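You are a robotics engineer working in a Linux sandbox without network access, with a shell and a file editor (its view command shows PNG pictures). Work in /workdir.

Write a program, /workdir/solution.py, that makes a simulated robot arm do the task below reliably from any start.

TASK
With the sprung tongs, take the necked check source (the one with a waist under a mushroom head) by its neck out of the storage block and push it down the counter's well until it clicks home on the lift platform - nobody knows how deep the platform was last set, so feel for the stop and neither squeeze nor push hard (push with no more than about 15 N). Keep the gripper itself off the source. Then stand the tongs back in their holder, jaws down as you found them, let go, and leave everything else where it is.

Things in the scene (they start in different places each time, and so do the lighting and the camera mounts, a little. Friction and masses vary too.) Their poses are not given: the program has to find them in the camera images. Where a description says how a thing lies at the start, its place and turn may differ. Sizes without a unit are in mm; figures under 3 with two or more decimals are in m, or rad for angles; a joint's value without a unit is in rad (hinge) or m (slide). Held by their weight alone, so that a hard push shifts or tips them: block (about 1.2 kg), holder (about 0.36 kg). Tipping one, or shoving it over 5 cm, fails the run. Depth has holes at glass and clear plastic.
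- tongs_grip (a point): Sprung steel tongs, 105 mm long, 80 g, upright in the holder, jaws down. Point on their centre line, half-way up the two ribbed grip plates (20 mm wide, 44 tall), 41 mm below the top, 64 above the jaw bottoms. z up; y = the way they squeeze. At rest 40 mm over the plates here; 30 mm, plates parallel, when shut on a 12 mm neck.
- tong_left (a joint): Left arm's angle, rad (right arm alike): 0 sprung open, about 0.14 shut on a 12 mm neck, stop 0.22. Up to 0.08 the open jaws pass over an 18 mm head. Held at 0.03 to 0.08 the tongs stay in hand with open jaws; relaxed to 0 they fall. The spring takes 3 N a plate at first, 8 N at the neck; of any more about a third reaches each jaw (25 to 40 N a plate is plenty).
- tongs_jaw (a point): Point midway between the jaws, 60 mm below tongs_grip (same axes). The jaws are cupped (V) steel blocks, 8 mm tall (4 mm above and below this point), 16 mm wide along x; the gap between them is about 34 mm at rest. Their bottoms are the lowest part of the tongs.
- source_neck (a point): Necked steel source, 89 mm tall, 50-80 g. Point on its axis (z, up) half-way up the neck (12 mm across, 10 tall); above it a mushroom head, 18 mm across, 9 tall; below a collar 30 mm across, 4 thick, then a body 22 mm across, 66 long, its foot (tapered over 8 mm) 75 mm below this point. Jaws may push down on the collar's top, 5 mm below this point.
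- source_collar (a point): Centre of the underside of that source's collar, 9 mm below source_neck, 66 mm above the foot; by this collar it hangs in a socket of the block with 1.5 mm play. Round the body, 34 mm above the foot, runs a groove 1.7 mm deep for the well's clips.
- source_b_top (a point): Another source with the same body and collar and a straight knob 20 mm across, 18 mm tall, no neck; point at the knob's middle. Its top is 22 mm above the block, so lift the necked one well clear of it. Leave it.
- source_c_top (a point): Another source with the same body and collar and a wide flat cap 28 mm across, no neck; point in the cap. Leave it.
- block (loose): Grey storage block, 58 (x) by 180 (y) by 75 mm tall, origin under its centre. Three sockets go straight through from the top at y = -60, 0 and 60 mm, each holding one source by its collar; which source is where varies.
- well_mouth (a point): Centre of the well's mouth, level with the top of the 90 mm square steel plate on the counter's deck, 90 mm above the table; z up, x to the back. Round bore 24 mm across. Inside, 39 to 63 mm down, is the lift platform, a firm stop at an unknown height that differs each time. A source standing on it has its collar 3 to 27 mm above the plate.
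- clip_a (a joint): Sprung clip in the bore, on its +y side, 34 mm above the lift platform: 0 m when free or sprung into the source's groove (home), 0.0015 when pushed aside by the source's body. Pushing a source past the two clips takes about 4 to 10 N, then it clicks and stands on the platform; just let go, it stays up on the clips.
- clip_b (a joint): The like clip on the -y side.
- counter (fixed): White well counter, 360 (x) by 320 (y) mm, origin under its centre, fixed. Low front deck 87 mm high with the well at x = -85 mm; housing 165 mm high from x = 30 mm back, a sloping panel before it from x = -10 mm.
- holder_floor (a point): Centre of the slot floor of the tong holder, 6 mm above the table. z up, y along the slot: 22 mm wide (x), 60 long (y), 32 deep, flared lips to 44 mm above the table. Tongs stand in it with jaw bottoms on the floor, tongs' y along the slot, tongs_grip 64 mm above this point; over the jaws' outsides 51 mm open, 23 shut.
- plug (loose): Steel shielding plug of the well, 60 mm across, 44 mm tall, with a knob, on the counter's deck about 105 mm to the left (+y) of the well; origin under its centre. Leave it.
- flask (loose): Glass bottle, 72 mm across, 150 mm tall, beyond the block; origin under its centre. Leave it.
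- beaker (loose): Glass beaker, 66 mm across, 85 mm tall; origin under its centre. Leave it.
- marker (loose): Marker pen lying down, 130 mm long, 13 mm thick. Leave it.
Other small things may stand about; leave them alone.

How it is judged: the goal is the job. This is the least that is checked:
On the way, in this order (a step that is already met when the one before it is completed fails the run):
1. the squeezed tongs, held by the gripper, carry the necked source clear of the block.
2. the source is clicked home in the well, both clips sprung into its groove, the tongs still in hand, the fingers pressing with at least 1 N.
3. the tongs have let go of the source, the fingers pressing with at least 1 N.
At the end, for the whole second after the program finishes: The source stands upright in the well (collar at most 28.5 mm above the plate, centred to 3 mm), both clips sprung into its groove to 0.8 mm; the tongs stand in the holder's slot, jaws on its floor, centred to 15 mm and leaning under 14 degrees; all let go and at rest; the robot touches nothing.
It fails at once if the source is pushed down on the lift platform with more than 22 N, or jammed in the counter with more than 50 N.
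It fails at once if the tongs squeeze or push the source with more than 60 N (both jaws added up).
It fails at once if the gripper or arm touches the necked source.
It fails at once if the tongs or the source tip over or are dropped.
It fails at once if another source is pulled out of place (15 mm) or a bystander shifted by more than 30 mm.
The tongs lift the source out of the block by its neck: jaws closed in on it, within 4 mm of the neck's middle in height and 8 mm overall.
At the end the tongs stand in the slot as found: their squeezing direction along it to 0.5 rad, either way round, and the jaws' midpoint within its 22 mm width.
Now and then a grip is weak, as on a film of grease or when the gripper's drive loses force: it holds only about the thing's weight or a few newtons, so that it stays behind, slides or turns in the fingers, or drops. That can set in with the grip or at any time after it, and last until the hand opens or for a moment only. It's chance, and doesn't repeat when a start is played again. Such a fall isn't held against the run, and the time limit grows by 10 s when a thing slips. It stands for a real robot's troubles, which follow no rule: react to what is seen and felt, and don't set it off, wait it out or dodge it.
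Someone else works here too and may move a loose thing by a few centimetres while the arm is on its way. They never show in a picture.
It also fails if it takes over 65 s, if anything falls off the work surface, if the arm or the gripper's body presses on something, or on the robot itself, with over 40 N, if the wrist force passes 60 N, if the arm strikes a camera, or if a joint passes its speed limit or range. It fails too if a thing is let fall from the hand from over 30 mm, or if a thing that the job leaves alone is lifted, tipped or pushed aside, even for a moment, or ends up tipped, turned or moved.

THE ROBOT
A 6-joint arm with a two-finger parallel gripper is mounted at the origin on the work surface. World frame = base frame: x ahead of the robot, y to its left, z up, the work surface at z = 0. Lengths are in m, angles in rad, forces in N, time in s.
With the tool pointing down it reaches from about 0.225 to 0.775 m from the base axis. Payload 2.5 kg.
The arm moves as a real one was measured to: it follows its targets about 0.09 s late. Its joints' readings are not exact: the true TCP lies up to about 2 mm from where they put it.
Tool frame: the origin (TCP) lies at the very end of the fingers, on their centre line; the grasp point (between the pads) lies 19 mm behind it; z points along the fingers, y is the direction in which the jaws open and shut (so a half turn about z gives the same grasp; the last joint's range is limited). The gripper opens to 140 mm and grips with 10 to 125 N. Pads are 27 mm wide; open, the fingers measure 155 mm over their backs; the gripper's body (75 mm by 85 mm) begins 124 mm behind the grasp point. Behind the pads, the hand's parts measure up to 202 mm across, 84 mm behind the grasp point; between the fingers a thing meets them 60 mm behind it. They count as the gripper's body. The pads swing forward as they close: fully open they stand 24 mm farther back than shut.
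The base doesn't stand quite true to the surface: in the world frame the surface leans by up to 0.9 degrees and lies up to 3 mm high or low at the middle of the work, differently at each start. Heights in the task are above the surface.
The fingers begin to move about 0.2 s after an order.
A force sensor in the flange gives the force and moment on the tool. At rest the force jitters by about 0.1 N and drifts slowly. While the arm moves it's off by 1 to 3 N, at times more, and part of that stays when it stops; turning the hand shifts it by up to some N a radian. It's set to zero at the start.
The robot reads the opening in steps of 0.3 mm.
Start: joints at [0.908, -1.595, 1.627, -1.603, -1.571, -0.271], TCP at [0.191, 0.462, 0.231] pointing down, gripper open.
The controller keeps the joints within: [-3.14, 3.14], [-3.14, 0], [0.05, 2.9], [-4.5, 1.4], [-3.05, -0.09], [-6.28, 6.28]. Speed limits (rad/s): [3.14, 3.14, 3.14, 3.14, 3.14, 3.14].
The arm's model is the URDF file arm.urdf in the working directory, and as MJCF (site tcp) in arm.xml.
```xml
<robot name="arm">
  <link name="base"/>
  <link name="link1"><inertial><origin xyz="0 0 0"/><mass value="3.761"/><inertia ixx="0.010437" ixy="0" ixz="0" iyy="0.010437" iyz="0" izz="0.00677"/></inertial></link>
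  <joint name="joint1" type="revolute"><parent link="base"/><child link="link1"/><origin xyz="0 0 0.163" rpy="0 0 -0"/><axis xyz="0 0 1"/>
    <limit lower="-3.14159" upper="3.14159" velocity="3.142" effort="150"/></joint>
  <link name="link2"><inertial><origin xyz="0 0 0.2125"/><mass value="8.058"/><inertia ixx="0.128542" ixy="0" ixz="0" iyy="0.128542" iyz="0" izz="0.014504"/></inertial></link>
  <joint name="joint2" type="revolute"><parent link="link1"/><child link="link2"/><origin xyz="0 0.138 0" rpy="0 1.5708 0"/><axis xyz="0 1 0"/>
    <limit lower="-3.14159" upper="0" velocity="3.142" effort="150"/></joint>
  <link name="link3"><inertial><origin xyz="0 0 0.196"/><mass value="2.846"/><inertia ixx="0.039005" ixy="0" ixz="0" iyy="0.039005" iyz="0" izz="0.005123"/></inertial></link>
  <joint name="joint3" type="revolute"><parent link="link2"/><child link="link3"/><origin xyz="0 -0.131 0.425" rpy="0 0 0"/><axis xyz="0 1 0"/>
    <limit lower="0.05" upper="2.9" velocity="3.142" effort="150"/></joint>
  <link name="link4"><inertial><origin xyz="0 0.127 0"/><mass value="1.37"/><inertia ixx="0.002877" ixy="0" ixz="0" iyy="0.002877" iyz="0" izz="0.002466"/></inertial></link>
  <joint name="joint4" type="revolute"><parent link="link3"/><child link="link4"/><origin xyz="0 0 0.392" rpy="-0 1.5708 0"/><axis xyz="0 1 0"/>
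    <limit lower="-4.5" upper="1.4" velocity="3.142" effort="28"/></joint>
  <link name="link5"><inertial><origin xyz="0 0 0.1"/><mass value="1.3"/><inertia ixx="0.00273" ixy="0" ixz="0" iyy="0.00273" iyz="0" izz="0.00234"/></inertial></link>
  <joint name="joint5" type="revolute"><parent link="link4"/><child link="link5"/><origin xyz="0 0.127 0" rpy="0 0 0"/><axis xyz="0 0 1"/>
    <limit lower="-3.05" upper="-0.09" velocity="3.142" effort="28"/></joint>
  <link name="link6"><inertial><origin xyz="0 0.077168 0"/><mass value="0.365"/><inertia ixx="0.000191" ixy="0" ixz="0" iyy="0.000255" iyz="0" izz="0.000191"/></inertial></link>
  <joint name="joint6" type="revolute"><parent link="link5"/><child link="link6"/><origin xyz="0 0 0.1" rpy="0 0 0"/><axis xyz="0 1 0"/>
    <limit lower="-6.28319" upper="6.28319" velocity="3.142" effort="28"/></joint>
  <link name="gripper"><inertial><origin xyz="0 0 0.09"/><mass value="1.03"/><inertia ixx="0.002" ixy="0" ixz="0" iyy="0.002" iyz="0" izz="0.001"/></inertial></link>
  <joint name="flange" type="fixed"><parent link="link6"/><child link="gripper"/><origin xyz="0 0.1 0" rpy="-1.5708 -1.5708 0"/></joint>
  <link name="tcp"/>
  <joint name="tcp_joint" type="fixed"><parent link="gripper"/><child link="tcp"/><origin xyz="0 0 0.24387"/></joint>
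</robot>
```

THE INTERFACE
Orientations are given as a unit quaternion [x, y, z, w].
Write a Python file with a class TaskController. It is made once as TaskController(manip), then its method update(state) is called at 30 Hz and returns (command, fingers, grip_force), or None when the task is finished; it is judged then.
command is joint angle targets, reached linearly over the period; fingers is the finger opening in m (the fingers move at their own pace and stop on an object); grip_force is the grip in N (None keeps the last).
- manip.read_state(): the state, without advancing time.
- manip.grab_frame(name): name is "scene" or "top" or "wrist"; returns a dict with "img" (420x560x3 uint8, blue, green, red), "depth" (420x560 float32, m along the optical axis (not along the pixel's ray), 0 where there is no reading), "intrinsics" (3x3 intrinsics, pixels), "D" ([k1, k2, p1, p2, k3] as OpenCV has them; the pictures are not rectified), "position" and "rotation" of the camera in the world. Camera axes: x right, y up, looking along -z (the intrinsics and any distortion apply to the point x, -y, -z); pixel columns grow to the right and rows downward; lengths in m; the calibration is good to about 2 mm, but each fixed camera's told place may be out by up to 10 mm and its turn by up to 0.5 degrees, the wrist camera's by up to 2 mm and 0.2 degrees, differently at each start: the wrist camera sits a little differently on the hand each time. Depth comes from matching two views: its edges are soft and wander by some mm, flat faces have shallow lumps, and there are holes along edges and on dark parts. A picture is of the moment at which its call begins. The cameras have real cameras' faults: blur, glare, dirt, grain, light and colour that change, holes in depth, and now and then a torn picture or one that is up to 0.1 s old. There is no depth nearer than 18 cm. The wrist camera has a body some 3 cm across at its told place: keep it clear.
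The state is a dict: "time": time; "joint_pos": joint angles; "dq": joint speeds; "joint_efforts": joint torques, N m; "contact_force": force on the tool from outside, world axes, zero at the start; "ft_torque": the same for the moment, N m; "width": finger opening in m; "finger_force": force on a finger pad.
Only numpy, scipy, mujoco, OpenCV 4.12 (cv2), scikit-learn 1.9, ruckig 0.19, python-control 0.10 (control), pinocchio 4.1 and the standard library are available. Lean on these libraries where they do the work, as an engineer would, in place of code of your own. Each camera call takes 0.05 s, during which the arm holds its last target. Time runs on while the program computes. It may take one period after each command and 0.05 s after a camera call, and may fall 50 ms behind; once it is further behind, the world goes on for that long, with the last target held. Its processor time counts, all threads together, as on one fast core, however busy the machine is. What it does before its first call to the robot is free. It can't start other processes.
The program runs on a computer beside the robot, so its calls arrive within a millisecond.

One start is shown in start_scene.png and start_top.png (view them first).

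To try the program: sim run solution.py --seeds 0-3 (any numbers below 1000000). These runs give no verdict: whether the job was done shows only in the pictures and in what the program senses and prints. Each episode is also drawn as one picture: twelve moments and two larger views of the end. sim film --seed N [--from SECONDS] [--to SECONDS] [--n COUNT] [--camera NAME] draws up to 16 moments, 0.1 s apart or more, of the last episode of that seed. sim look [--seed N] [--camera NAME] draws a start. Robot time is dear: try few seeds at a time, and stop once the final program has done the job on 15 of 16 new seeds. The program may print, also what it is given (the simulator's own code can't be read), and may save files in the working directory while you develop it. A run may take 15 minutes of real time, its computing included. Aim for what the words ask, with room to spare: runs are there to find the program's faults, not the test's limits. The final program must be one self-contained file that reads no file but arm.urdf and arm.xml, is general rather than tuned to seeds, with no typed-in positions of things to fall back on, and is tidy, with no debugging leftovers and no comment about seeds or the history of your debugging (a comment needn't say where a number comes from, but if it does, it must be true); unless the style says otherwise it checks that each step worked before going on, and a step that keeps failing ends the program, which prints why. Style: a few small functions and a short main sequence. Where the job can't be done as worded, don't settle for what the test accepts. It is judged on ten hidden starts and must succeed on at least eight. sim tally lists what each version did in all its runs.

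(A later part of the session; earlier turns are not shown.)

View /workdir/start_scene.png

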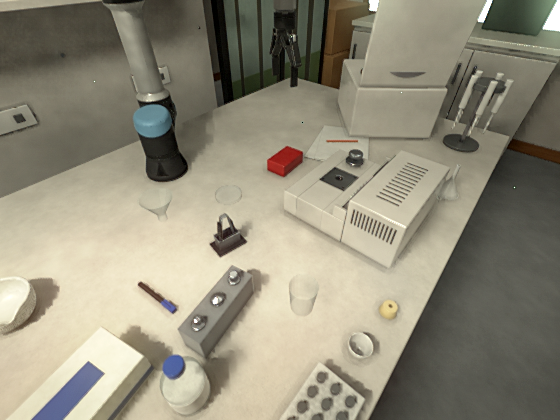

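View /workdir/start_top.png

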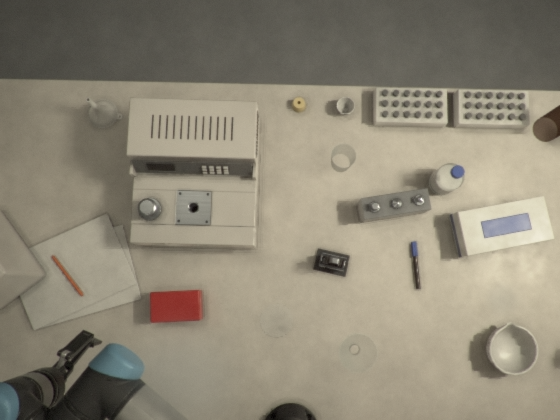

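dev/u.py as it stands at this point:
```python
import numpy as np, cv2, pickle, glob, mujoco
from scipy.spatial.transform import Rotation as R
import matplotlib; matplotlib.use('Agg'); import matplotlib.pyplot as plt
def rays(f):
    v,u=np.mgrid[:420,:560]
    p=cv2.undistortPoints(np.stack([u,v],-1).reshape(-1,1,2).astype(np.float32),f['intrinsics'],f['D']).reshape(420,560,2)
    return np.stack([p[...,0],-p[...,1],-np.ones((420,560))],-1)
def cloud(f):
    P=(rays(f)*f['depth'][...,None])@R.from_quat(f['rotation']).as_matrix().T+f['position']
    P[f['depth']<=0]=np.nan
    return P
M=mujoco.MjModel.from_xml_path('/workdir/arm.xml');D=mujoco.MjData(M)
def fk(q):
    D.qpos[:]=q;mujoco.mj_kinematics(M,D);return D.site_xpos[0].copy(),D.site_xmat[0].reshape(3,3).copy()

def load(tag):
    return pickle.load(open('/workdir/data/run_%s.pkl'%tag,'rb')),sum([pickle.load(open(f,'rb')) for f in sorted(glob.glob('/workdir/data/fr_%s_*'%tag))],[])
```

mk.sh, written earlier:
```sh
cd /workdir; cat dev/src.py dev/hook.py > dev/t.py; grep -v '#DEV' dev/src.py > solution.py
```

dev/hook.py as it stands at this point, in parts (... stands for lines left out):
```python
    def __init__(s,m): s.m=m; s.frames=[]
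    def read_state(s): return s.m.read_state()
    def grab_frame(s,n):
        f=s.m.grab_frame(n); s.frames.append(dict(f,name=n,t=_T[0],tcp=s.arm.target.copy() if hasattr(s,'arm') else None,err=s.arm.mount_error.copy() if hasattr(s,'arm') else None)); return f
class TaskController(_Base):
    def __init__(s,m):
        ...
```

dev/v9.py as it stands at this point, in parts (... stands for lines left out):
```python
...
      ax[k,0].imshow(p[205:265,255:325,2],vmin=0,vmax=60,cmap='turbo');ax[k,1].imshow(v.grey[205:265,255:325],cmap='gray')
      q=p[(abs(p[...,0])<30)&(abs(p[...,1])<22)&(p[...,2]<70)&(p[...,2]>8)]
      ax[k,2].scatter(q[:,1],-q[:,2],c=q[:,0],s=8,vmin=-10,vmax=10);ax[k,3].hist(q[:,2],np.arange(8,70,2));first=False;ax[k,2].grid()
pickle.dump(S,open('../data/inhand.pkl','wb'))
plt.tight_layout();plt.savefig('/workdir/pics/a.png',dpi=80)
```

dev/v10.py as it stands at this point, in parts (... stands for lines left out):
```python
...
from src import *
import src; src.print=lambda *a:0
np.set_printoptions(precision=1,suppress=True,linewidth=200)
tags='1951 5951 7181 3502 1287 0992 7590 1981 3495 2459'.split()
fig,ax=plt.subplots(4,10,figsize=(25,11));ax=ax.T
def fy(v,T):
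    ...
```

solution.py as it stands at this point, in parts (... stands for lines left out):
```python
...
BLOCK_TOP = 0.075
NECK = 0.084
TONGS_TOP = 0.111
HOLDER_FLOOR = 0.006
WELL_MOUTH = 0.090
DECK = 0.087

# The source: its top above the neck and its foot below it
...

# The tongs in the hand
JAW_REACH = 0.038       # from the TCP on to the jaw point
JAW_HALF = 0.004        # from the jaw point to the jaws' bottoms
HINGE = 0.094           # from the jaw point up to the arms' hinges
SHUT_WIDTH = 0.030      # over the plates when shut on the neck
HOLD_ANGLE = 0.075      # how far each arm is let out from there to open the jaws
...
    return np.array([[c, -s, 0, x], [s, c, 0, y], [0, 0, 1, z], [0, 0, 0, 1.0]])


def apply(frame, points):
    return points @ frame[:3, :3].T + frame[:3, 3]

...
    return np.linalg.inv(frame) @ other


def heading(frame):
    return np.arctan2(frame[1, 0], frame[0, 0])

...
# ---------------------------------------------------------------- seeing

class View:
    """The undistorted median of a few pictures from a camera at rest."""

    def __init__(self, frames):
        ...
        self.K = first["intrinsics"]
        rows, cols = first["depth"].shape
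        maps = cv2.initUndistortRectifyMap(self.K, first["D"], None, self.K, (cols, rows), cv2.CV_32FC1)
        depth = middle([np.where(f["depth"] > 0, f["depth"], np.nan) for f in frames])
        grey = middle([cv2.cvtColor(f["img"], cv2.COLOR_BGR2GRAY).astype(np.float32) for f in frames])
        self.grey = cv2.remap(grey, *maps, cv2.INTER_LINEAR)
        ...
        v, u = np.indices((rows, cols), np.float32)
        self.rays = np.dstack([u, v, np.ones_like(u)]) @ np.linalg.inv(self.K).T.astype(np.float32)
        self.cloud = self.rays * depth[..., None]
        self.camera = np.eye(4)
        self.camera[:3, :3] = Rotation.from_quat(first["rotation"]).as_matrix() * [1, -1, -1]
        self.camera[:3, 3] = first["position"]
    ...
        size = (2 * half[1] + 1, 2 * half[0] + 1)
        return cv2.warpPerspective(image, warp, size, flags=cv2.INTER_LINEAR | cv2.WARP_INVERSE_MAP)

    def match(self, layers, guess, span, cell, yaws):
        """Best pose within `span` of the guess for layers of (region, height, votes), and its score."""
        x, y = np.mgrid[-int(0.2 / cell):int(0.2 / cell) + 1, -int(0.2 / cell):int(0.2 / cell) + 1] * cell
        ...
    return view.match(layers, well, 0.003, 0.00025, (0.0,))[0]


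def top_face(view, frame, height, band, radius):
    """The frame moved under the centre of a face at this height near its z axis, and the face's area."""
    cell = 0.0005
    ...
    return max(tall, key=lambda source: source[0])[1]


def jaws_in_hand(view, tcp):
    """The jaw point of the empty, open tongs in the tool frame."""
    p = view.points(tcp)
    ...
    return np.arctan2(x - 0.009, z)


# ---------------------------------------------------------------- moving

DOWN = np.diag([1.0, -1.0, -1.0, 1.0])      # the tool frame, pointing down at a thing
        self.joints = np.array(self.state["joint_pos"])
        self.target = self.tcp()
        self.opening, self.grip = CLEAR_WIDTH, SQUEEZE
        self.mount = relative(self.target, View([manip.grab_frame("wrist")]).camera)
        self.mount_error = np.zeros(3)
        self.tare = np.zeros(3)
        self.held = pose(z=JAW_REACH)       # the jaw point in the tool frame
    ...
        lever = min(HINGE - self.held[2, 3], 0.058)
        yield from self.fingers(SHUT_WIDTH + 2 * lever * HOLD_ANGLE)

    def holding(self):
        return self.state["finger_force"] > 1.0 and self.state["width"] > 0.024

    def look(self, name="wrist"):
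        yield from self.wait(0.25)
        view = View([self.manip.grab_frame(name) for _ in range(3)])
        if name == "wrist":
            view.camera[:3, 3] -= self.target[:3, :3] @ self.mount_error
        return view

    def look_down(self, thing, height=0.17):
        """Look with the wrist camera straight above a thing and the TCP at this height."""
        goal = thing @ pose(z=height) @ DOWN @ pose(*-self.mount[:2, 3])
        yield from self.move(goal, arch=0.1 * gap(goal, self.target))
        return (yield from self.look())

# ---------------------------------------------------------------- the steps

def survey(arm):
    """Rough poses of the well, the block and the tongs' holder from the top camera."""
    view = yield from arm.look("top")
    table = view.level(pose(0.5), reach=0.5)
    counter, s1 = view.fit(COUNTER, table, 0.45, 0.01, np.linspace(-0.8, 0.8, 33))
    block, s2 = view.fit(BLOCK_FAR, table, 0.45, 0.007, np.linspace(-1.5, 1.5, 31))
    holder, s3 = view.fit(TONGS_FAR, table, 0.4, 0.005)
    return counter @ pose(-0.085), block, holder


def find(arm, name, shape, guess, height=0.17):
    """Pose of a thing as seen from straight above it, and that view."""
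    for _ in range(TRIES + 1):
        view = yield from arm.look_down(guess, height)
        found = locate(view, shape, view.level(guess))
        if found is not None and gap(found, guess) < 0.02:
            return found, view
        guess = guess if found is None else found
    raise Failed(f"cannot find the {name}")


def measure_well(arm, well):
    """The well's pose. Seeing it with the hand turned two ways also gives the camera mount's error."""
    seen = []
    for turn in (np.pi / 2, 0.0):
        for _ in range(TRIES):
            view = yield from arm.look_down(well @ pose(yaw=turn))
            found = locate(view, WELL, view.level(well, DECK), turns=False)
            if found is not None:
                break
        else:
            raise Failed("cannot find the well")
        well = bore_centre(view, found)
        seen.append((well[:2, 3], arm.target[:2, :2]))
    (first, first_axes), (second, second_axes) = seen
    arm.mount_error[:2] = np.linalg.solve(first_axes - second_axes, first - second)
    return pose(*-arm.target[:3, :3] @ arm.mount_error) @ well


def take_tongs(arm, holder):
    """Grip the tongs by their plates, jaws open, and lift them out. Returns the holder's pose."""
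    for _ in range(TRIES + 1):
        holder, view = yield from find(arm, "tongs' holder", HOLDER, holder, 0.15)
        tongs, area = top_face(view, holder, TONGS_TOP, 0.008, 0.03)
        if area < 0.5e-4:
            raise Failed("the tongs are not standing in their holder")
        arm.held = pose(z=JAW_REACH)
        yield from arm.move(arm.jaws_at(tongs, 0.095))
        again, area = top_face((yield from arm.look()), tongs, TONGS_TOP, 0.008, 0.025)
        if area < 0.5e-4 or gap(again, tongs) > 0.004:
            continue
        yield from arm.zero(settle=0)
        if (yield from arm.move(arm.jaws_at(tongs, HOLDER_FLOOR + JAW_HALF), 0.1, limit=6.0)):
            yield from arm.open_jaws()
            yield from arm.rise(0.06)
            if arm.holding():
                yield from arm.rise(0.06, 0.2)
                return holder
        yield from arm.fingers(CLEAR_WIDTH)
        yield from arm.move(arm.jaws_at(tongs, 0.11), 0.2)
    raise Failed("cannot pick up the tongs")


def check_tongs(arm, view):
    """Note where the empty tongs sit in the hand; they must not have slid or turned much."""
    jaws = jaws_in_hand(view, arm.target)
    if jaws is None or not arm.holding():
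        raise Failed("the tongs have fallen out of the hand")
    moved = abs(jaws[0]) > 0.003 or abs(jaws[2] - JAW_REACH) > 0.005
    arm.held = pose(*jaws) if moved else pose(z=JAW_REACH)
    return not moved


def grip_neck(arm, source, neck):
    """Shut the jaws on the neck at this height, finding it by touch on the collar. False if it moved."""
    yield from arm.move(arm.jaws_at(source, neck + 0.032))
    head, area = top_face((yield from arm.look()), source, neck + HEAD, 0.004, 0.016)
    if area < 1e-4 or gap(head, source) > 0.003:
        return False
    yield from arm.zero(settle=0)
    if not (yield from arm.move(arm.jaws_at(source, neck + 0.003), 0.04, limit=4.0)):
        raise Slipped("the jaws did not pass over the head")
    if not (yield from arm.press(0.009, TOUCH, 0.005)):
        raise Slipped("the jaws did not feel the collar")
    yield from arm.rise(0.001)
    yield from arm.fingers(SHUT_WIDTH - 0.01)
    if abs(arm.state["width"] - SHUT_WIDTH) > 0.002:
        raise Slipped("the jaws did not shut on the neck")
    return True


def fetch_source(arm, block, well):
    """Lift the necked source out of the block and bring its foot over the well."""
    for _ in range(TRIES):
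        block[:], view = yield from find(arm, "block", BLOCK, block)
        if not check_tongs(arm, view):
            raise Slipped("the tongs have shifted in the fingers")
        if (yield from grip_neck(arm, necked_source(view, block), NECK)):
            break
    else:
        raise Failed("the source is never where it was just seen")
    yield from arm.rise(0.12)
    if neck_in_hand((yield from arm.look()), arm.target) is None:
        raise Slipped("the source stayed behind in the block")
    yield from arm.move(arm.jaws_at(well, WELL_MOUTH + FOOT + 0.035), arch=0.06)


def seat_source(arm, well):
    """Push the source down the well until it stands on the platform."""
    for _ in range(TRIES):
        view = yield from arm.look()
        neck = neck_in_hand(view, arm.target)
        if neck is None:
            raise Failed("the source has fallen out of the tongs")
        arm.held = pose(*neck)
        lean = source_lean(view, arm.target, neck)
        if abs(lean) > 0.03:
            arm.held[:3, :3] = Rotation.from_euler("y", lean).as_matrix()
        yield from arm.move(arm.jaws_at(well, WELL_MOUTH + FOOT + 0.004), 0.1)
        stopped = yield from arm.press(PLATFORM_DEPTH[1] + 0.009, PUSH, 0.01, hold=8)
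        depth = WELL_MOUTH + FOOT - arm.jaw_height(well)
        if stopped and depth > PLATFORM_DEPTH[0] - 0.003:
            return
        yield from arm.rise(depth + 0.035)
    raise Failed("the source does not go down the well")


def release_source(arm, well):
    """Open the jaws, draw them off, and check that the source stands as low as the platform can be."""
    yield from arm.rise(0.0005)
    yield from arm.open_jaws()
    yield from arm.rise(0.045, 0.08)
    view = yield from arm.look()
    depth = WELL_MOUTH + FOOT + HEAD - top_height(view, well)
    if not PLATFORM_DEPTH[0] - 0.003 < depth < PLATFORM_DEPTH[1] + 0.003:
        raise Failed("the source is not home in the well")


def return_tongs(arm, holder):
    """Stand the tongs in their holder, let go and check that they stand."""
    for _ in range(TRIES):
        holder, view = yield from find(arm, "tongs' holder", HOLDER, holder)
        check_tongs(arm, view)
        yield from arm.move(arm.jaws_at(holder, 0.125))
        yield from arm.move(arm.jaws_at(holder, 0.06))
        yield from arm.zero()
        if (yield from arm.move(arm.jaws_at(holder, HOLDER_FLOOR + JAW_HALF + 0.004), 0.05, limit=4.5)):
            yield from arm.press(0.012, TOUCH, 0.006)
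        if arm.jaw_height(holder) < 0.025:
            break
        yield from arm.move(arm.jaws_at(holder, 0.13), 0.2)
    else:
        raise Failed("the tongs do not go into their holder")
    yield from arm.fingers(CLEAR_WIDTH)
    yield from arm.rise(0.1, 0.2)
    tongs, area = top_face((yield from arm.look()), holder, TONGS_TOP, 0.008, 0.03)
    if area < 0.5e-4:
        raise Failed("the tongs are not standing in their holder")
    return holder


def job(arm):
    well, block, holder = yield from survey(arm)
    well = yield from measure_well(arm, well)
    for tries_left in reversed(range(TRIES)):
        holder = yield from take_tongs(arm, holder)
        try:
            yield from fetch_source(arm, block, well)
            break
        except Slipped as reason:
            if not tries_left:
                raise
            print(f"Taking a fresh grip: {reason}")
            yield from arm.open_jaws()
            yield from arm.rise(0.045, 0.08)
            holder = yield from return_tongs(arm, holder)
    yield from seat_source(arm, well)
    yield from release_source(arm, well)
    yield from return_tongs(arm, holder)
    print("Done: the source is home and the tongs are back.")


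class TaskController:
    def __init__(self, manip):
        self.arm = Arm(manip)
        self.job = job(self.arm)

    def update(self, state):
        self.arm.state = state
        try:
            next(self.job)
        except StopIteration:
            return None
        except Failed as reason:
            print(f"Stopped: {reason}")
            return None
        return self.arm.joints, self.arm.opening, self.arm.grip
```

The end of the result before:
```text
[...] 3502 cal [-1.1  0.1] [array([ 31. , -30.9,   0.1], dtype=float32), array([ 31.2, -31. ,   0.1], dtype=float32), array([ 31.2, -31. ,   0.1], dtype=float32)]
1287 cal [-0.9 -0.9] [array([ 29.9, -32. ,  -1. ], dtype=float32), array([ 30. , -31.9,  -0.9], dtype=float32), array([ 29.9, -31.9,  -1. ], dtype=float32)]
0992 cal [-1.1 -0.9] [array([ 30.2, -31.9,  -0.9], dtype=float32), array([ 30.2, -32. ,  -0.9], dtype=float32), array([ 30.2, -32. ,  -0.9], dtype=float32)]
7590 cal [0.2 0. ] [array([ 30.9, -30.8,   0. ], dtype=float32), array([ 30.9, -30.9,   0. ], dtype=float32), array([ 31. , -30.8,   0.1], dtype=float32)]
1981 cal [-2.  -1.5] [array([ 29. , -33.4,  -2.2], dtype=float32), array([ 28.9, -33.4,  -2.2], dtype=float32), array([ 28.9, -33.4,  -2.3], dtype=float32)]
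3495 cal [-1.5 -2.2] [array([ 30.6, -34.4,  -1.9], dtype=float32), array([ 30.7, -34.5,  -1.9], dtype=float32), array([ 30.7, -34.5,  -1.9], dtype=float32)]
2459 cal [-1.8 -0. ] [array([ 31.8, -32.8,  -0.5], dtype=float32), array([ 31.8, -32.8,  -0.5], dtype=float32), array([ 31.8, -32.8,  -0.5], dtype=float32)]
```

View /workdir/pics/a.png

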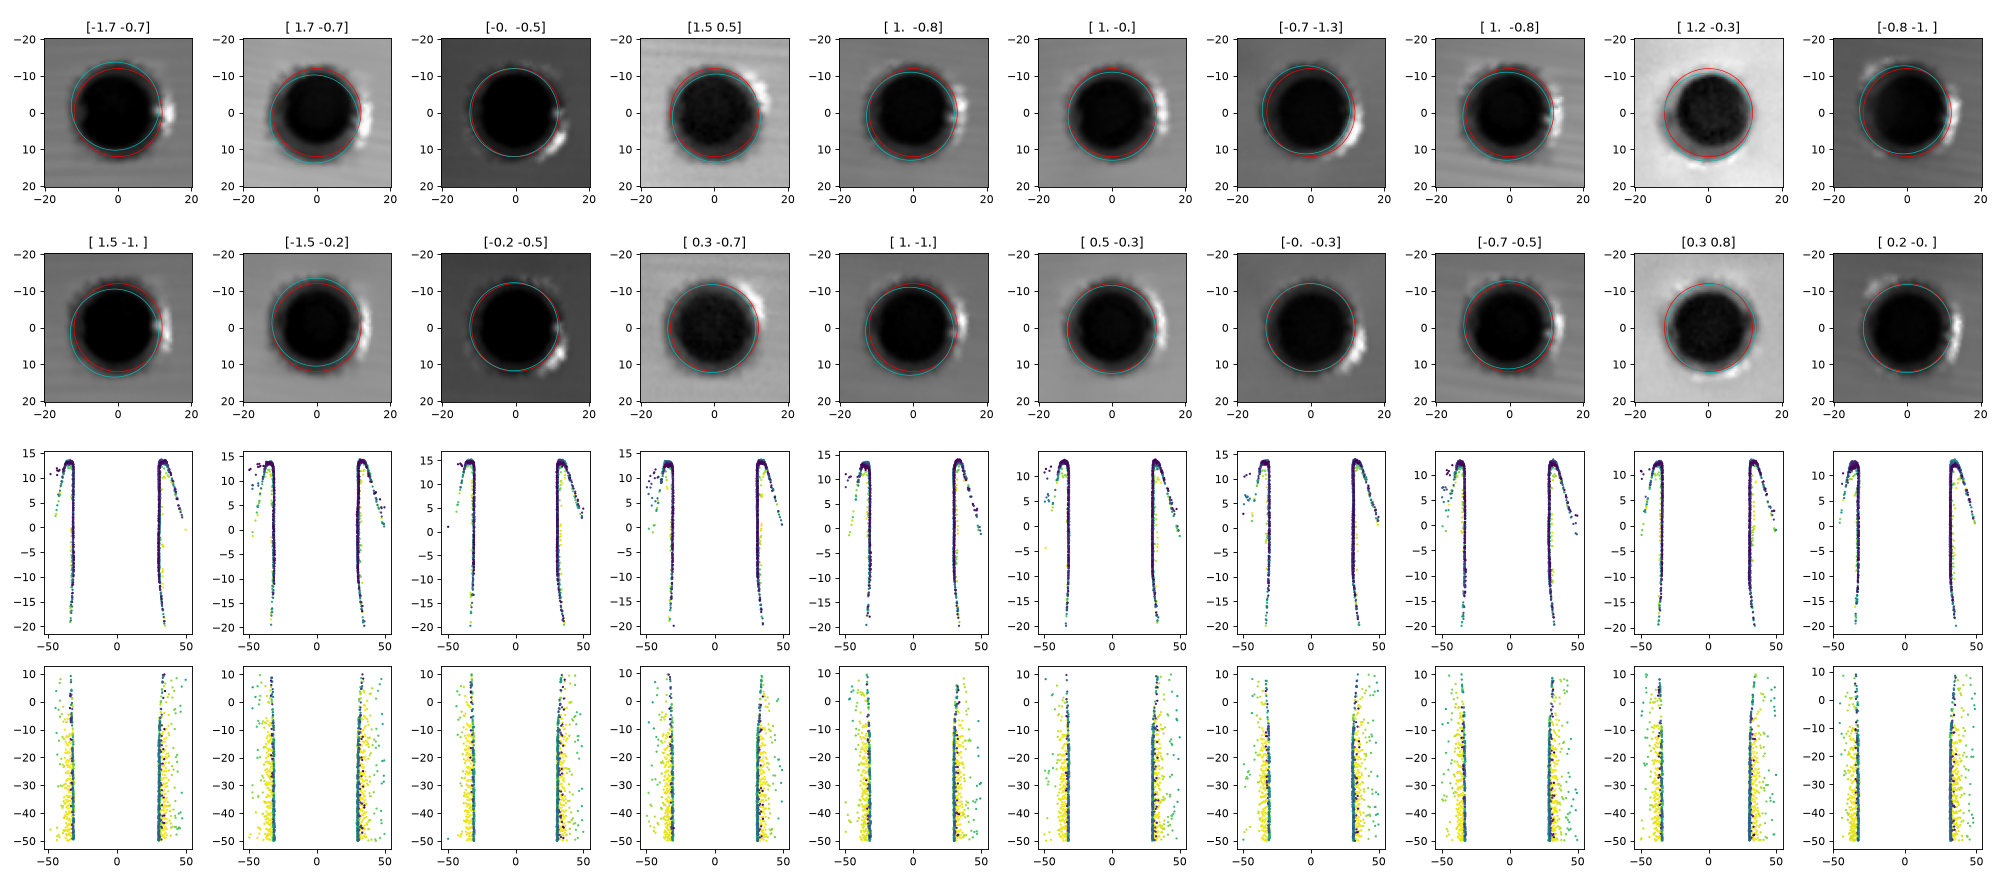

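```bash
cd /workdir; python - <<'E'
import re
s=open('dev/src.py').read()
def rep(a,b):
    global s
    assert s.count(a)==1,a
    s=s.replace(a,b)
def cut(a,b,new=''):
    global s
    i=s.index(a);j=s.index(b,i);s=s[:i]+new+s[j:]
cut('def pose(','def apply(','''def pose(x=0.0, y=0.0, z=0.0, yaw=0.0, pitch=0.0):
    frame = np.eye(4)
    frame[:3, :3] = Rotation.from_euler("ZY", [yaw, pitch]).as_matrix()
    frame[:3, 3] = x, y, z
    return frame


''')
cut('def heading(','def gap(')
open('dev/hook.py','a').write('\ndef heading(f): return np.arctan2(f[1,0],f[0,0])\n')
rep('''"""The undistorted median of a few pictures from a camera at rest."""''','''"""The undistorted median of three depth pictures from a camera at rest."""''')
cut('        depth = middle(','        self.camera = np.eye','''        a, b, c = (np.where(f["depth"] > 0, f["depth"], np.nan) for f in frames)
        depth = np.fmax(np.fmin(a, b), np.fmin(np.fmax(a, b), c))
        depth = cv2.remap(depth, *maps, cv2.INTER_NEAREST, borderValue=np.nan)
        v, u = np.indices((rows, cols), np.float32)
        self.cloud = np.dstack([u * depth, v * depth, depth]) @ np.linalg.inv(self.K).T.astype(np.float32)
''')
cut('    def match(','def top_face(','''    def fit(self, shape, guess, span, cell, yaws):
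        """Best pose for a shape within `span` of the guess, and a score from -1 to 1.

        A pixel votes for a part of the shape if its height suits, against if not; holes abstain."""
        h = self.points(guess)[..., 2]
        n = int(0.2 / cell)
        x, y = np.mgrid[-n:n + 1, -n:n + 1] * cell
        masks = np.array([region(x, y) for region, *_ in shape])
        half = n - np.argwhere(masks.any(axis=0)).min(axis=0)
        masks = masks[:, n - half[0]:n + half[0] + 1, n - half[1]:n + half[1] + 1]
        layers = [(z, np.float32(mask / mask.sum()),
                   np.float32((h > low) & (h < high)) - np.float32((h <= low) | (h >= high)))
                  for mask, (_, z, low, high) in zip(masks, shape)]
        steps = int(span / cell)
        found, best = guess, -np.inf
        for yaw in yaws:
            score = np.mean([
                cv2.matchTemplate(self.flatten(votes, guess @ pose(z=z, yaw=yaw), half + steps, cell),
                                  kernel, cv2.TM_CCORR) for z, kernel, votes in layers], axis=0)
            if score.max() > best:
                shift = (np.array(np.unravel_index(score.argmax(), score.shape)) - steps) * cell
                found, best = guess @ pose(yaw=yaw) @ pose(*shift), score.max()
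        return found, best


def locate(view, shape, guess):
    """Pose of a shape near the guess in a wrist view, or None if it is not there."""
    rough, fine = ([0], [0]) if shape is WELL else (np.linspace(-1.5, 1.5, 31), np.linspace(-0.06, 0.06, 13))
    found, _ = view.fit(shape, view.level(guess, DECK if shape is WELL else 0.0), 0.09, 0.002, rough)
    found, score = view.fit(shape, found, 0.004, 0.0005, fine)
    print('locate',found[:3,3],heading(found),score,'off',gap(found,guess)) #DEV
    return found if score > 0.45 else None


''')
cut('def jaws_in_hand(','# ---------------------------------------------------------------- moving','''def standing_tongs(view, holder):
    """Pose of the tongs in the holder, where they may lean on a wall; None if they are not there."""
    top, area = top_face(view, holder, TONGS_TOP, 0.008, 0.03)
    x, y, _ = relative(holder, top)[:3, 3]
    print('tongs',np.array([x,y]),area*1e6) #DEV
    if area < 0.5e-4:
        return None
    return top if abs(x) < 0.005 else holder @ pose(y=y, pitch=np.arctan2(x, TONGS_TOP))


def finger_midline(view, tcp):
    """Where along the tool's y axis the camera sees the middle between the open pads."""
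    x, y, z = np.moveaxis(view.points(tcp), -1, 0)
    pads = y[(abs(x) < 0.011) & (abs(y) < 0.04) & (z > -0.03) & (z < -0.008)]
    left, right = pads[pads > 0], pads[pads < 0]
    if min(len(left), len(right)) < 20:
        return 0.0
    return (np.median(left) + np.median(right)) / 2


def tongs_in_hand(view, tcp):
    """Pose of the open tongs' jaw point in the tool frame, or None if there are no jaws to be seen."""
    x, y, z = np.moveaxis(view.points(tcp), -1, 0)
    tongs = (abs(x) < 0.04) & (abs(y) > 0.007) & (abs(y) < 0.0175)
    depths = np.sort(z[tongs & (z > 0.012) & (z < 0.075)])
    if len(depths) < 60:
        return None
    reach = depths[np.argmin(depths[40:] - depths[:-40]) + 20] + 0.001
    jaws, arms = x[tongs & (abs(z - reach) < 0.006)], x[tongs & (abs(z - reach + 0.05) < 0.008)]
    front = np.percentile(jaws, 95)
    pitch = np.arctan2(front - np.percentile(arms, 95) + 0.002, 0.05) if len(arms) > 20 else 0.0
    print('jaws',len(depths),np.array([front - 0.007,reach,pitch])) #DEV
    return pose(front - 0.007, 0.0, reach, pitch=pitch)


def source_in_hand(view, tcp):
    """Pose of the held source's neck in the tool frame, or None if the jaws are empty."""
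    x, y, z = np.moveaxis(view.points(tcp), -1, 0)
    midline = (abs(x) < 0.05) & (abs(y) < 0.005)
    depths = np.sort(z[midline & (z > -0.005) & (z < 0.06)])
    dense = np.flatnonzero(depths[80:] - depths[:-80] < 0.004)
    if not len(dense):
        return None
    top = depths[dense[0] + 70]
    head = relative(tcp, top_face(view, tcp, top, 0.005, 0.035)[0])[:2, 3] - [0.001, 0.0]
    body = x[midline & (abs(z - top - 0.062) < 0.016)]
    if len(body) > 15:
        pitch = np.arctan2(np.median(body) - 0.01 - head[0], 0.062)
    else:
        pitch = np.arctan2(head[0], top + 0.02)
    print('neck',np.array([*head,top+HEAD,pitch]),len(body)) #DEV
    return pose(*head, top, pitch=pitch if abs(pitch) > 0.035 else 0.0) @ pose(z=HEAD)


''')
rep('''View([manip.grab_frame("wrist")]).camera)
        self.mount_error = np.zeros(3)''','''View([manip.grab_frame("wrist")] * 3).camera)
        self.mount_error = 0.0              # of the wrist camera, along the tool's y axis''')
rep("self.target[:3, :3] @ self.mount_error","self.target[:3, 1] * self.mount_error")
rep('''    def look_down(self, thing, height=0.17):
        """Look with the wrist camera straight above a thing and the TCP at this height."""
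        goal = thing @ pose(z=height) @ DOWN''','''    def look_down(self, thing):
        """Look with the wrist camera straight above a thing."""
        goal = thing @ pose(z=0.13 + max(self.held[2, 3], JAW_REACH)) @ DOWN''')
rep('''    def holding(self):
        return self.state["finger_force"] > 1.0 and self.state["width"] > 0.024
''','''    def holding(self):
        return self.state["finger_force"] > 1.0 and self.state["width"] > 0.024

    def shut_on_neck(self):
        return abs(self.state["width"] - SHUT_WIDTH) < 0.002
''')
cut('def survey(','class TaskController','''def survey(arm):
    """Rough poses of the well, the block and the tongs' holder from the top camera."""
    view = yield from arm.look("top")
    table = view.level(pose(0.5), reach=0.5)
    counter, s1 = view.fit(COUNTER, table, 0.45, 0.01, np.linspace(-0.8, 0.8, 33))
    block, s2 = view.fit(BLOCK_FAR, table, 0.45, 0.007, np.linspace(-1.5, 1.5, 31))
    holder, s3 = view.fit(TONGS_FAR, table, 0.4, 0.005, [0])
    print('survey',s1,s2,s3,counter[:2,3],block[:2,3],holder[:2,3]) #DEV
    return counter @ pose(-0.085), block, holder


def find(arm, name, shape, place):
    """Correct a thing's pose `place` from straight above it, and return that view."""
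    for _ in range(TRIES + 1):
        view = yield from arm.look_down(place)
        found = locate(view, shape, place)
        if found is not None:
            centred = gap(found, place) < 0.025
            place[:] = found
            if centred:
                return view
    raise Failed(f"cannot find the {name}")


def find_well(arm, well):
    """Measure the well, and from the same view how far aside the wrist camera sits."""
    view = yield from find(arm, "well", WELL, well)
    arm.mount_error = finger_midline(view, arm.target)
    print('mount',arm.mount_error) #DEV
    well[:3, 3] -= arm.target[:3, 1] * arm.mount_error


def take_tongs(arm, holder):
    """Grip the tongs by their plates, jaws open, and lift them out of the holder."""
    arm.held = pose(z=JAW_REACH)
    for _ in range(TRIES + 1):
        tongs = standing_tongs((yield from find(arm, "holder", HOLDER, holder)), holder)
        if tongs is None:
            raise Failed("the tongs are not standing in their holder")
        yield from arm.move(arm.jaws_at(tongs, 0.1))
        top, area = top_face((yield from arm.look()), tongs, TONGS_TOP, 0.008, 0.025)
        if area < 0.5e-4 or gap(top, tongs) > 0.004:
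            continue
        yield from arm.zero(settle=0)
        if (yield from arm.move(arm.jaws_at(tongs, JAWS_STANDING), 0.1, limit=6.0)):
            yield from arm.open_jaws()
            yield from arm.rise(0.025)
            yield from arm.wait(0.2)
            if arm.holding():
                yield from arm.rise(0.095, 0.15)
            if arm.holding():
                return
        print("The tongs stayed behind; trying again.")
        yield from arm.fingers(CLEAR_WIDTH)
        yield from arm.move(arm.jaws_at(tongs, 0.13), 0.2)
    raise Failed("cannot pick up the tongs")


def tongs_sit_true(arm, view):
    """Note where the empty tongs sit in the hand. False if they have slid or turned."""
    jaws = tongs_in_hand(view, arm.target)
    if not arm.holding():
        raise Failed("the tongs have fallen out of the hand")
    true = jaws is None or (abs(jaws[0, 3]) < 0.0035 and abs(jaws[2, 3] - JAW_REACH) < 0.004)
    arm.held = pose(z=JAW_REACH) if true else jaws
    return true


def grip_neck(arm, source, neck):
    """Shut the jaws on the neck at this height, found by touching the collar. False if it is not there."""
    yield from arm.move(arm.jaws_at(source, neck + 0.032))
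    head, area = top_face((yield from arm.look()), source, neck + HEAD, 0.004, 0.016)
    print('hover',relative(source,head)[:2,3],area*1e6) #DEV
    if area < 1e-4 or gap(head, source) > 0.003:
        return False
    yield from arm.zero(settle=0)
    if not (yield from arm.move(arm.jaws_at(source, neck + 0.004), 0.04, limit=4.0)):
        raise Slipped("the jaws did not pass over the head")
    if not (yield from arm.press(0.01, TOUCH, 0.005)):
        raise Slipped("the jaws did not feel the collar")
    print('collar',arm.jaw_height(source)-neck) #DEV
    yield from arm.rise(0.001)
    yield from arm.fingers(SHUT_WIDTH - 0.01)
    if not arm.shut_on_neck():
        raise Slipped("the jaws did not shut on the neck")
    return True


def fetch_source(arm, block, well):
    """Lift the necked source out of the block and bring its foot over the well."""
    for _ in range(TRIES):
        view = yield from find(arm, "block", BLOCK, block)
        if not tongs_sit_true(arm, view):
            raise Slipped("the tongs have shifted in the fingers")
        if (yield from grip_neck(arm, necked_source(view, block), NECK)):
            break
    else:
        raise Failed("the source is never where it was just seen")
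    yield from arm.rise(0.12)
    neck = source_in_hand((yield from arm.look()), arm.target)
    if neck is None:
        raise Slipped("the source stayed behind in the block")
    arm.held = neck
    yield from arm.move(arm.jaws_at(well, WELL_MOUTH + FOOT + 0.035), arch=0.06)


def regrip_source(arm, well):
    """Take the source by its neck again where it was left standing in the well."""
    yield from arm.move(arm.jaws_at(well, WELL_MOUTH + FOOT + 0.04), arch=0.05)
    neck = top_height((yield from arm.look()), well) - HEAD
    if not (neck > WELL_MOUTH and (yield from grip_neck(arm, well, neck))):
        raise Failed("the source is not standing in the well")


def seat_source(arm, well):
    """Push the source down the well until it stands on the platform."""
    stopped = False
    for _ in range(2 * TRIES):
        neck = source_in_hand((yield from arm.look()), arm.target)
        if neck is None or not arm.shut_on_neck():
            raise Slipped("the jaws have lost the source")
        inside = arm.jaw_height(well) < WELL_MOUTH + FOOT - 0.01
        arm.held = pose(*neck[:3, 3]) if inside else neck
        depth = WELL_MOUTH + FOOT - arm.jaw_height(well)
        print('depth',stopped,depth) #DEV
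        if stopped and depth > PLATFORM_DEPTH[0] - 0.003:
            return
        if stopped:
            yield from arm.rise(depth + 0.035)
            stopped = False
            continue
        if depth < 0:
            depth = -0.004
            yield from arm.move(arm.jaws_at(well, WELL_MOUTH + FOOT - depth), 0.1)
        stopped = yield from arm.press(PLATFORM_DEPTH[1] + 0.005 - depth, PUSH, 0.01, hold=8)
    raise Failed("the source does not go down the well")


def let_go(arm):
    """Open the jaws and draw them off the source."""
    yield from arm.rise(0.0005)
    yield from arm.open_jaws()
    yield from arm.rise(0.045, 0.08)


def source_is_home(arm, well):
    """Whether the source, left alone, stands as low as the platform can be."""
    depth = WELL_MOUTH + FOOT + HEAD - top_height((yield from arm.look()), well)
    print('seated',depth) #DEV
    if not depth < PLATFORM_DEPTH[1] + 0.003:
        raise Failed("the source has fallen out of the tongs")
    return depth > PLATFORM_DEPTH[0] - 0.003


def return_tongs(arm, holder):
    """Stand the tongs in their holder, let go and check that they stand."""
    for _ in range(TRIES):
        tongs_sit_true(arm, (yield from find(arm, "holder", HOLDER, holder)))
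        yield from arm.move(arm.jaws_at(holder, 0.125))
        yield from arm.move(arm.jaws_at(holder, 0.06))
        yield from arm.zero()
        near = JAWS_STANDING + 0.005 + max(JAW_REACH - arm.held[2, 3], 0.0)
        if (yield from arm.move(arm.jaws_at(holder, near), 0.05, limit=4.5)):
            yield from arm.press(0.014, TOUCH, 0.006)
        print('floor',arm.jaw_height(holder)) #DEV
        if arm.jaw_height(holder) < JAWS_STANDING + 0.018:
            break
        yield from arm.move(arm.jaws_at(holder, 0.13), 0.2)
    else:
        raise Failed("the tongs do not go into their holder")
    yield from arm.fingers(CLEAR_WIDTH)
    yield from arm.rise(0.1, 0.2)
    if standing_tongs((yield from arm.look()), holder) is None:
        raise Failed("the tongs are not standing in their holder")


def job(arm):
    well, block, holder = yield from survey(arm)
    yield from find_well(arm, well)
    fetched = False
    for _ in range(TRIES):
        yield from take_tongs(arm, holder)
        try:
            yield from regrip_source(arm, well) if fetched else fetch_source(arm, block, well)
            fetched = True
            yield from seat_source(arm, well)
        except Slipped as reason:
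            print(f"Taking a fresh grip: {reason}.")
        yield from let_go(arm)
        home = fetched and (yield from source_is_home(arm, well))
        yield from return_tongs(arm, holder)
        if home:
            print("Done: the source is home and the tongs are back.")
            return
    raise Failed("the grip keeps slipping")


''')
rep('''JAW_HALF = 0.004        # from the jaw point to the jaws' bottoms
''','')
rep('''HOLDER_FLOOR = 0.006
''','''HOLDER_FLOOR = 0.006
JAWS_STANDING = 0.010
''')
open('dev/src.py','w').write(s)
h=open('dev/hook.py').read().replace("s.arm.mount_error.copy()","np.array([0,s.arm.mount_error,0])");open('dev/hook.py','w').write(h)
E
sh dev/mk.sh; cd dev; cat > v11.py <<'E'
from u import *
from src import *
import src
src.heading=lambda f:0
np.set_printoptions(precision=4,suppress=True,linewidth=200)
for tag,g in pickle.load(open('../data/inhand.pkl','rb')):
    v=View(g);T=g[0]['tcp'];v.camera[:3,3]-=T[:3,:3]@g[0]['err'];tongs_in_hand(v,T)
for tag in '1951 5951 7181 3502 1287 0992 7590 1981'.split():
  L,F=load(tag);W=[f for f in F[1:] if f['name']=='wrist'];G=[W[i:i+3] for i in range(0,len(W),3)]
  for g in G[-5:-3]:
    v=View(g);T=g[0]['tcp'];v.camera[:3,3]-=T[:3,:3]@g[0]['err'];source_in_hand(v,T)
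E
python v11.py
cp ../solution.py sv.py; cat >> sv.py <<'E'

import pickle
def job(arm):
    view = yield from arm.look("top")
    table = view.level(pose(0.5), reach=0.5); out=''
    for sh,a in((COUNTER,(0.45, 0.01, np.linspace(-0.8, 0.8, 33))),(BLOCK_FAR,(0.45, 0.007, np.linspace(-1.5, 1.5, 31))),(TONGS_FAR,(0.4, 0.005, [0]))):
        f,s=view.fit(sh,table,*a); out+='| %.3f %.3f %.2f s%.2f '%(f[0,3],f[1,3],np.arctan2(f[1,0],f[0,0]),s)
        if sh is not COUNTER:
            keep=view.cloud.copy();p=view.points(f);view.cloud[np.hypot(p[...,0],p[...,1])<(.1 if sh is BLOCK_FAR else .03)]=np.nan
            g,s=view.fit(sh,table,*a); out+='(%.2f %.2f s%.2f)'%(g[0,3],g[1,3],s); view.cloud=keep
    print(out)
E
cd ..; sim run dev/sv.py --seeds 11-40 | grep '|'
```

```text
jaws 229 [ 0.0006  0.0373 -0.0237]
jaws 213 [ 0.0007  0.0373 -0.0227]
jaws 227 [-0.0003  0.0373 -0.0287]
jaws 223 [-0.0001  0.037  -0.03  ]
jaws 247 [ 0.      0.038  -0.0308]
jaws 260 [-0.0002  0.0368 -0.0334]
jaws 242 [-0.      0.0376 -0.0353]
jaws 257 [-0.0003  0.0369 -0.0263]
jaws 258 [-0.0004  0.0371 -0.0299]
jaws 217 [-0.0007  0.0378 -0.0427]
jaws 239 [-0.0006  0.038  -0.0377]
jaws 241 [-0.0005  0.038  -0.0352]
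jaws 221 [-0.0007  0.0373 -0.0369]
jaws 224 [-0.0007  0.0373 -0.0371]
jaws 240 [-0.0007  0.0381 -0.039 ]
jaws 251 [-0.0004  0.0381 -0.031 ]
jaws 251 [-0.0006  0.038  -0.0346]
neck [-0.      0.0025  0.0382  0.0077] 45
neck [-0.0004  0.0024  0.0381  0.0153] 54
neck [ 0.0002 -0.0004  0.0381 -0.0105] 54
neck [ 0.0005 -0.0005  0.0379 -0.0108] 54
neck [ 0.0007 -0.0006  0.0382 -0.0071] 54
neck [ 0.0007  0.0001  0.0381 -0.0071] 43
neck [ 0.0008  0.0001  0.0377 -0.0123] 57
neck [ 0.0009  0.0003  0.0378 -0.0089] 67
neck [ 0.0007  0.0002  0.0384 -0.0146] 52
neck [ 0.0002 -0.0002  0.0384 -0.0049] 55
neck [0.0002 0.0004 0.0381 0.0001] 47
neck [0.0001 0.0009 0.0381 0.0027] 43
neck [ 0.0005  0.0009  0.0387 -0.0105] 42
neck [ 0.0007  0.0008  0.0386 -0.0192] 45
neck [0.0003 0.0001 0.0383 0.0044] 60
neck [ 0.0005 -0.0007  0.0382 -0.0045] 66
    | 0.523 0.252 -0.25 s0.59 | 0.476 -0.178 0.10 s0.85 (0.37 0.22 s0.52)| 0.310 -0.285 0.00 s0.99 (0.24 0.19 s0.76)
    | 0.568 0.182 -0.15 s0.63 | 0.656 -0.253 -0.30 s0.92 (0.43 0.28 s0.51)| 0.355 -0.225 0.00 s0.98 (0.26 0.25 s0.68)
    | 0.575 0.344 -0.10 s0.63 | 0.610 -0.283 -0.30 s0.93 (0.47 0.23 s0.50)| 0.440 -0.250 0.00 s0.94 (0.62 -0.20 s0.67)
    | 0.578 0.285 0.15 s0.63 | 0.609 -0.102 0.10 s0.88 (0.42 0.34 s0.52)| 0.525 -0.185 0.00 s0.96 (0.62 -0.02 s0.67)
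    | 0.548 0.286 -0.20 s0.63 | 0.689 -0.098 0.00 s0.91 (0.45 0.18 s0.53)| 0.425 -0.105 0.00 s0.98 (0.23 0.31 s0.76)
    | 0.551 0.105 -0.10 s0.62 | 0.526 -0.294 -0.30 s0.91 (0.40 0.05 s0.50)| 0.440 -0.150 -0.00 s1.00 (0.55 -0.21 s0.68)
    | 0.597 0.161 -0.10 s0.63 | 0.506 -0.288 -0.30 s0.89 (0.50 0.04 s0.51)| 0.400 -0.150 0.00 s0.98 (0.31 0.22 s0.70)
    | 0.650 0.286 -0.20 s0.60 | 0.594 -0.279 0.30 s0.89 (0.52 0.39 s0.51)| 0.455 -0.190 -0.00 s0.99 (0.62 -0.34 s0.71)
    | 0.695 0.154 -0.20 s0.65 | 0.517 -0.178 -0.10 s0.87 (0.54 0.11 s0.53)| 0.375 -0.260 -0.00 s1.00 (0.52 -0.10 s0.71)
    | 0.550 0.180 0.00 s0.66 | 0.556 -0.280 -0.10 s0.86 (0.40 0.11 s0.51)| 0.430 -0.330 0.00 s0.98 (0.56 -0.20 s0.71)
    | 0.706 0.111 -0.20 s0.63 | 0.574 -0.174 0.40 s0.86 (0.58 0.21 s0.52)| 0.415 -0.160 -0.00 s0.99 (0.59 -0.24 s0.72)
    | 0.591 0.185 0.05 s0.63 | 0.584 -0.308 -0.00 s0.94 (0.45 0.11 s0.49)| 0.440 -0.280 -0.00 s1.00 (0.31 0.24 s0.72)
    | 0.589 0.320 -0.15 s0.64 | 0.502 -0.206 -0.30 s0.90 (0.48 0.21 s0.50)| 0.335 -0.320 0.00 s0.99 (0.48 -0.27 s0.69)
    | 0.640 0.100 -0.00 s0.61 | 0.638 -0.258 0.30 s0.91 (0.49 0.02 s0.53)| 0.505 -0.305 -0.00 s0.99 (0.66 -0.32 s0.69)
    | 0.652 0.243 -0.05 s0.64 | 0.503 -0.183 -0.10 s0.88 (0.51 0.33 s0.50)| 0.420 -0.360 -0.00 s0.98 (0.51 -0.11 s0.72)
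    | 0.635 0.255 0.10 s0.62 | 0.529 -0.189 0.30 s0.89 (0.48 0.32 s0.52)| 0.390 -0.150 0.00 s0.99 (0.50 -0.11 s0.71)
    | 0.581 0.203 -0.10 s0.64 | 0.576 -0.270 0.20 s0.86 (0.44 0.29 s0.50)| 0.440 -0.130 -0.00 s0.90 (0.55 -0.20 s0.71)
    | 0.587 0.176 -0.20 s0.63 | 0.681 -0.208 0.30 s0.87 (0.46 0.27 s0.52)| 0.450 -0.100 -0.00 s0.96 (0.66 -0.13 s0.70)
    | 0.522 0.219 -0.10 s0.63 | 0.476 -0.278 0.30 s0.83 (0.37 0.16 s0.52)| 0.360 -0.265 -0.00 s0.97 (0.50 -0.34 s0.73)
    | 0.590 0.210 0.00 s0.63 | 0.559 -0.238 0.30 s0.89 (0.44 0.28 s0.49)| 0.420 -0.235 0.00 s1.00 (0.54 -0.16 s0.72)
    | 0.680 0.140 -0.00 s0.63 | 0.636 -0.144 0.20 s0.90 (0.53 0.07 s0.50)| 0.490 -0.275 -0.00 s0.97 (0.64 -0.21 s0.67)
    | 0.633 0.328 -0.10 s0.63 | 0.524 -0.237 0.10 s0.92 (0.49 0.42 s0.51)| 0.375 -0.215 -0.00 s0.97 (0.52 -0.15 s0.70)
    | 0.560 0.195 -0.10 s0.65 | 0.583 -0.253 -0.30 s0.92 (0.42 0.28 s0.53)| 0.465 -0.245 -0.00 s0.97 (0.56 -0.31 s0.67)
    | 0.568 0.244 0.05 s0.63 | 0.502 -0.185 0.20 s0.91 (0.43 0.17 s0.50)| 0.395 -0.235 0.00 s0.97 (0.49 -0.11 s0.69)
    | 0.582 0.149 0.20 s0.61 | 0.625 -0.152 0.40 s0.91 (0.52 0.01 s0.51)| 0.370 -0.205 0.00 s1.00 (0.64 -0.22 s0.70)
    | 0.626 0.114 -0.05 s0.64 | 0.670 -0.222 0.10 s0.90 (0.49 0.19 s0.51)| 0.340 -0.310 -0.00 s0.99 (0.66 -0.15 s0.68)
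    | 0.659 0.228 0.05 s0.63 | 0.606 -0.286 -0.20 s0.93 (0.52 0.16 s0.51)| 0.455 -0.290 -0.00 s0.99 (0.62 -0.20 s0.65)
    | 0.650 0.208 0.05 s0.65 | 0.549 -0.204 0.20 s0.88 (0.51 0.13 s0.48)| 0.350 -0.235 0.00 s0.99 (0.53 -0.13 s0.70)
    | 0.688 0.172 -0.10 s0.62 | 0.507 -0.316 -0.20 s0.93 (0.55 0.26 s0.52)| 0.435 -0.165 -0.00 s1.00 (0.52 -0.23 s0.68)
    | 0.591 0.196 -0.20 s0.66 | 0.611 -0.263 0.10 s0.88 (0.46 0.30 s0.51)| 0.425 -0.200 -0.00 s0.98 (0.60 -0.18 s0.68)
```

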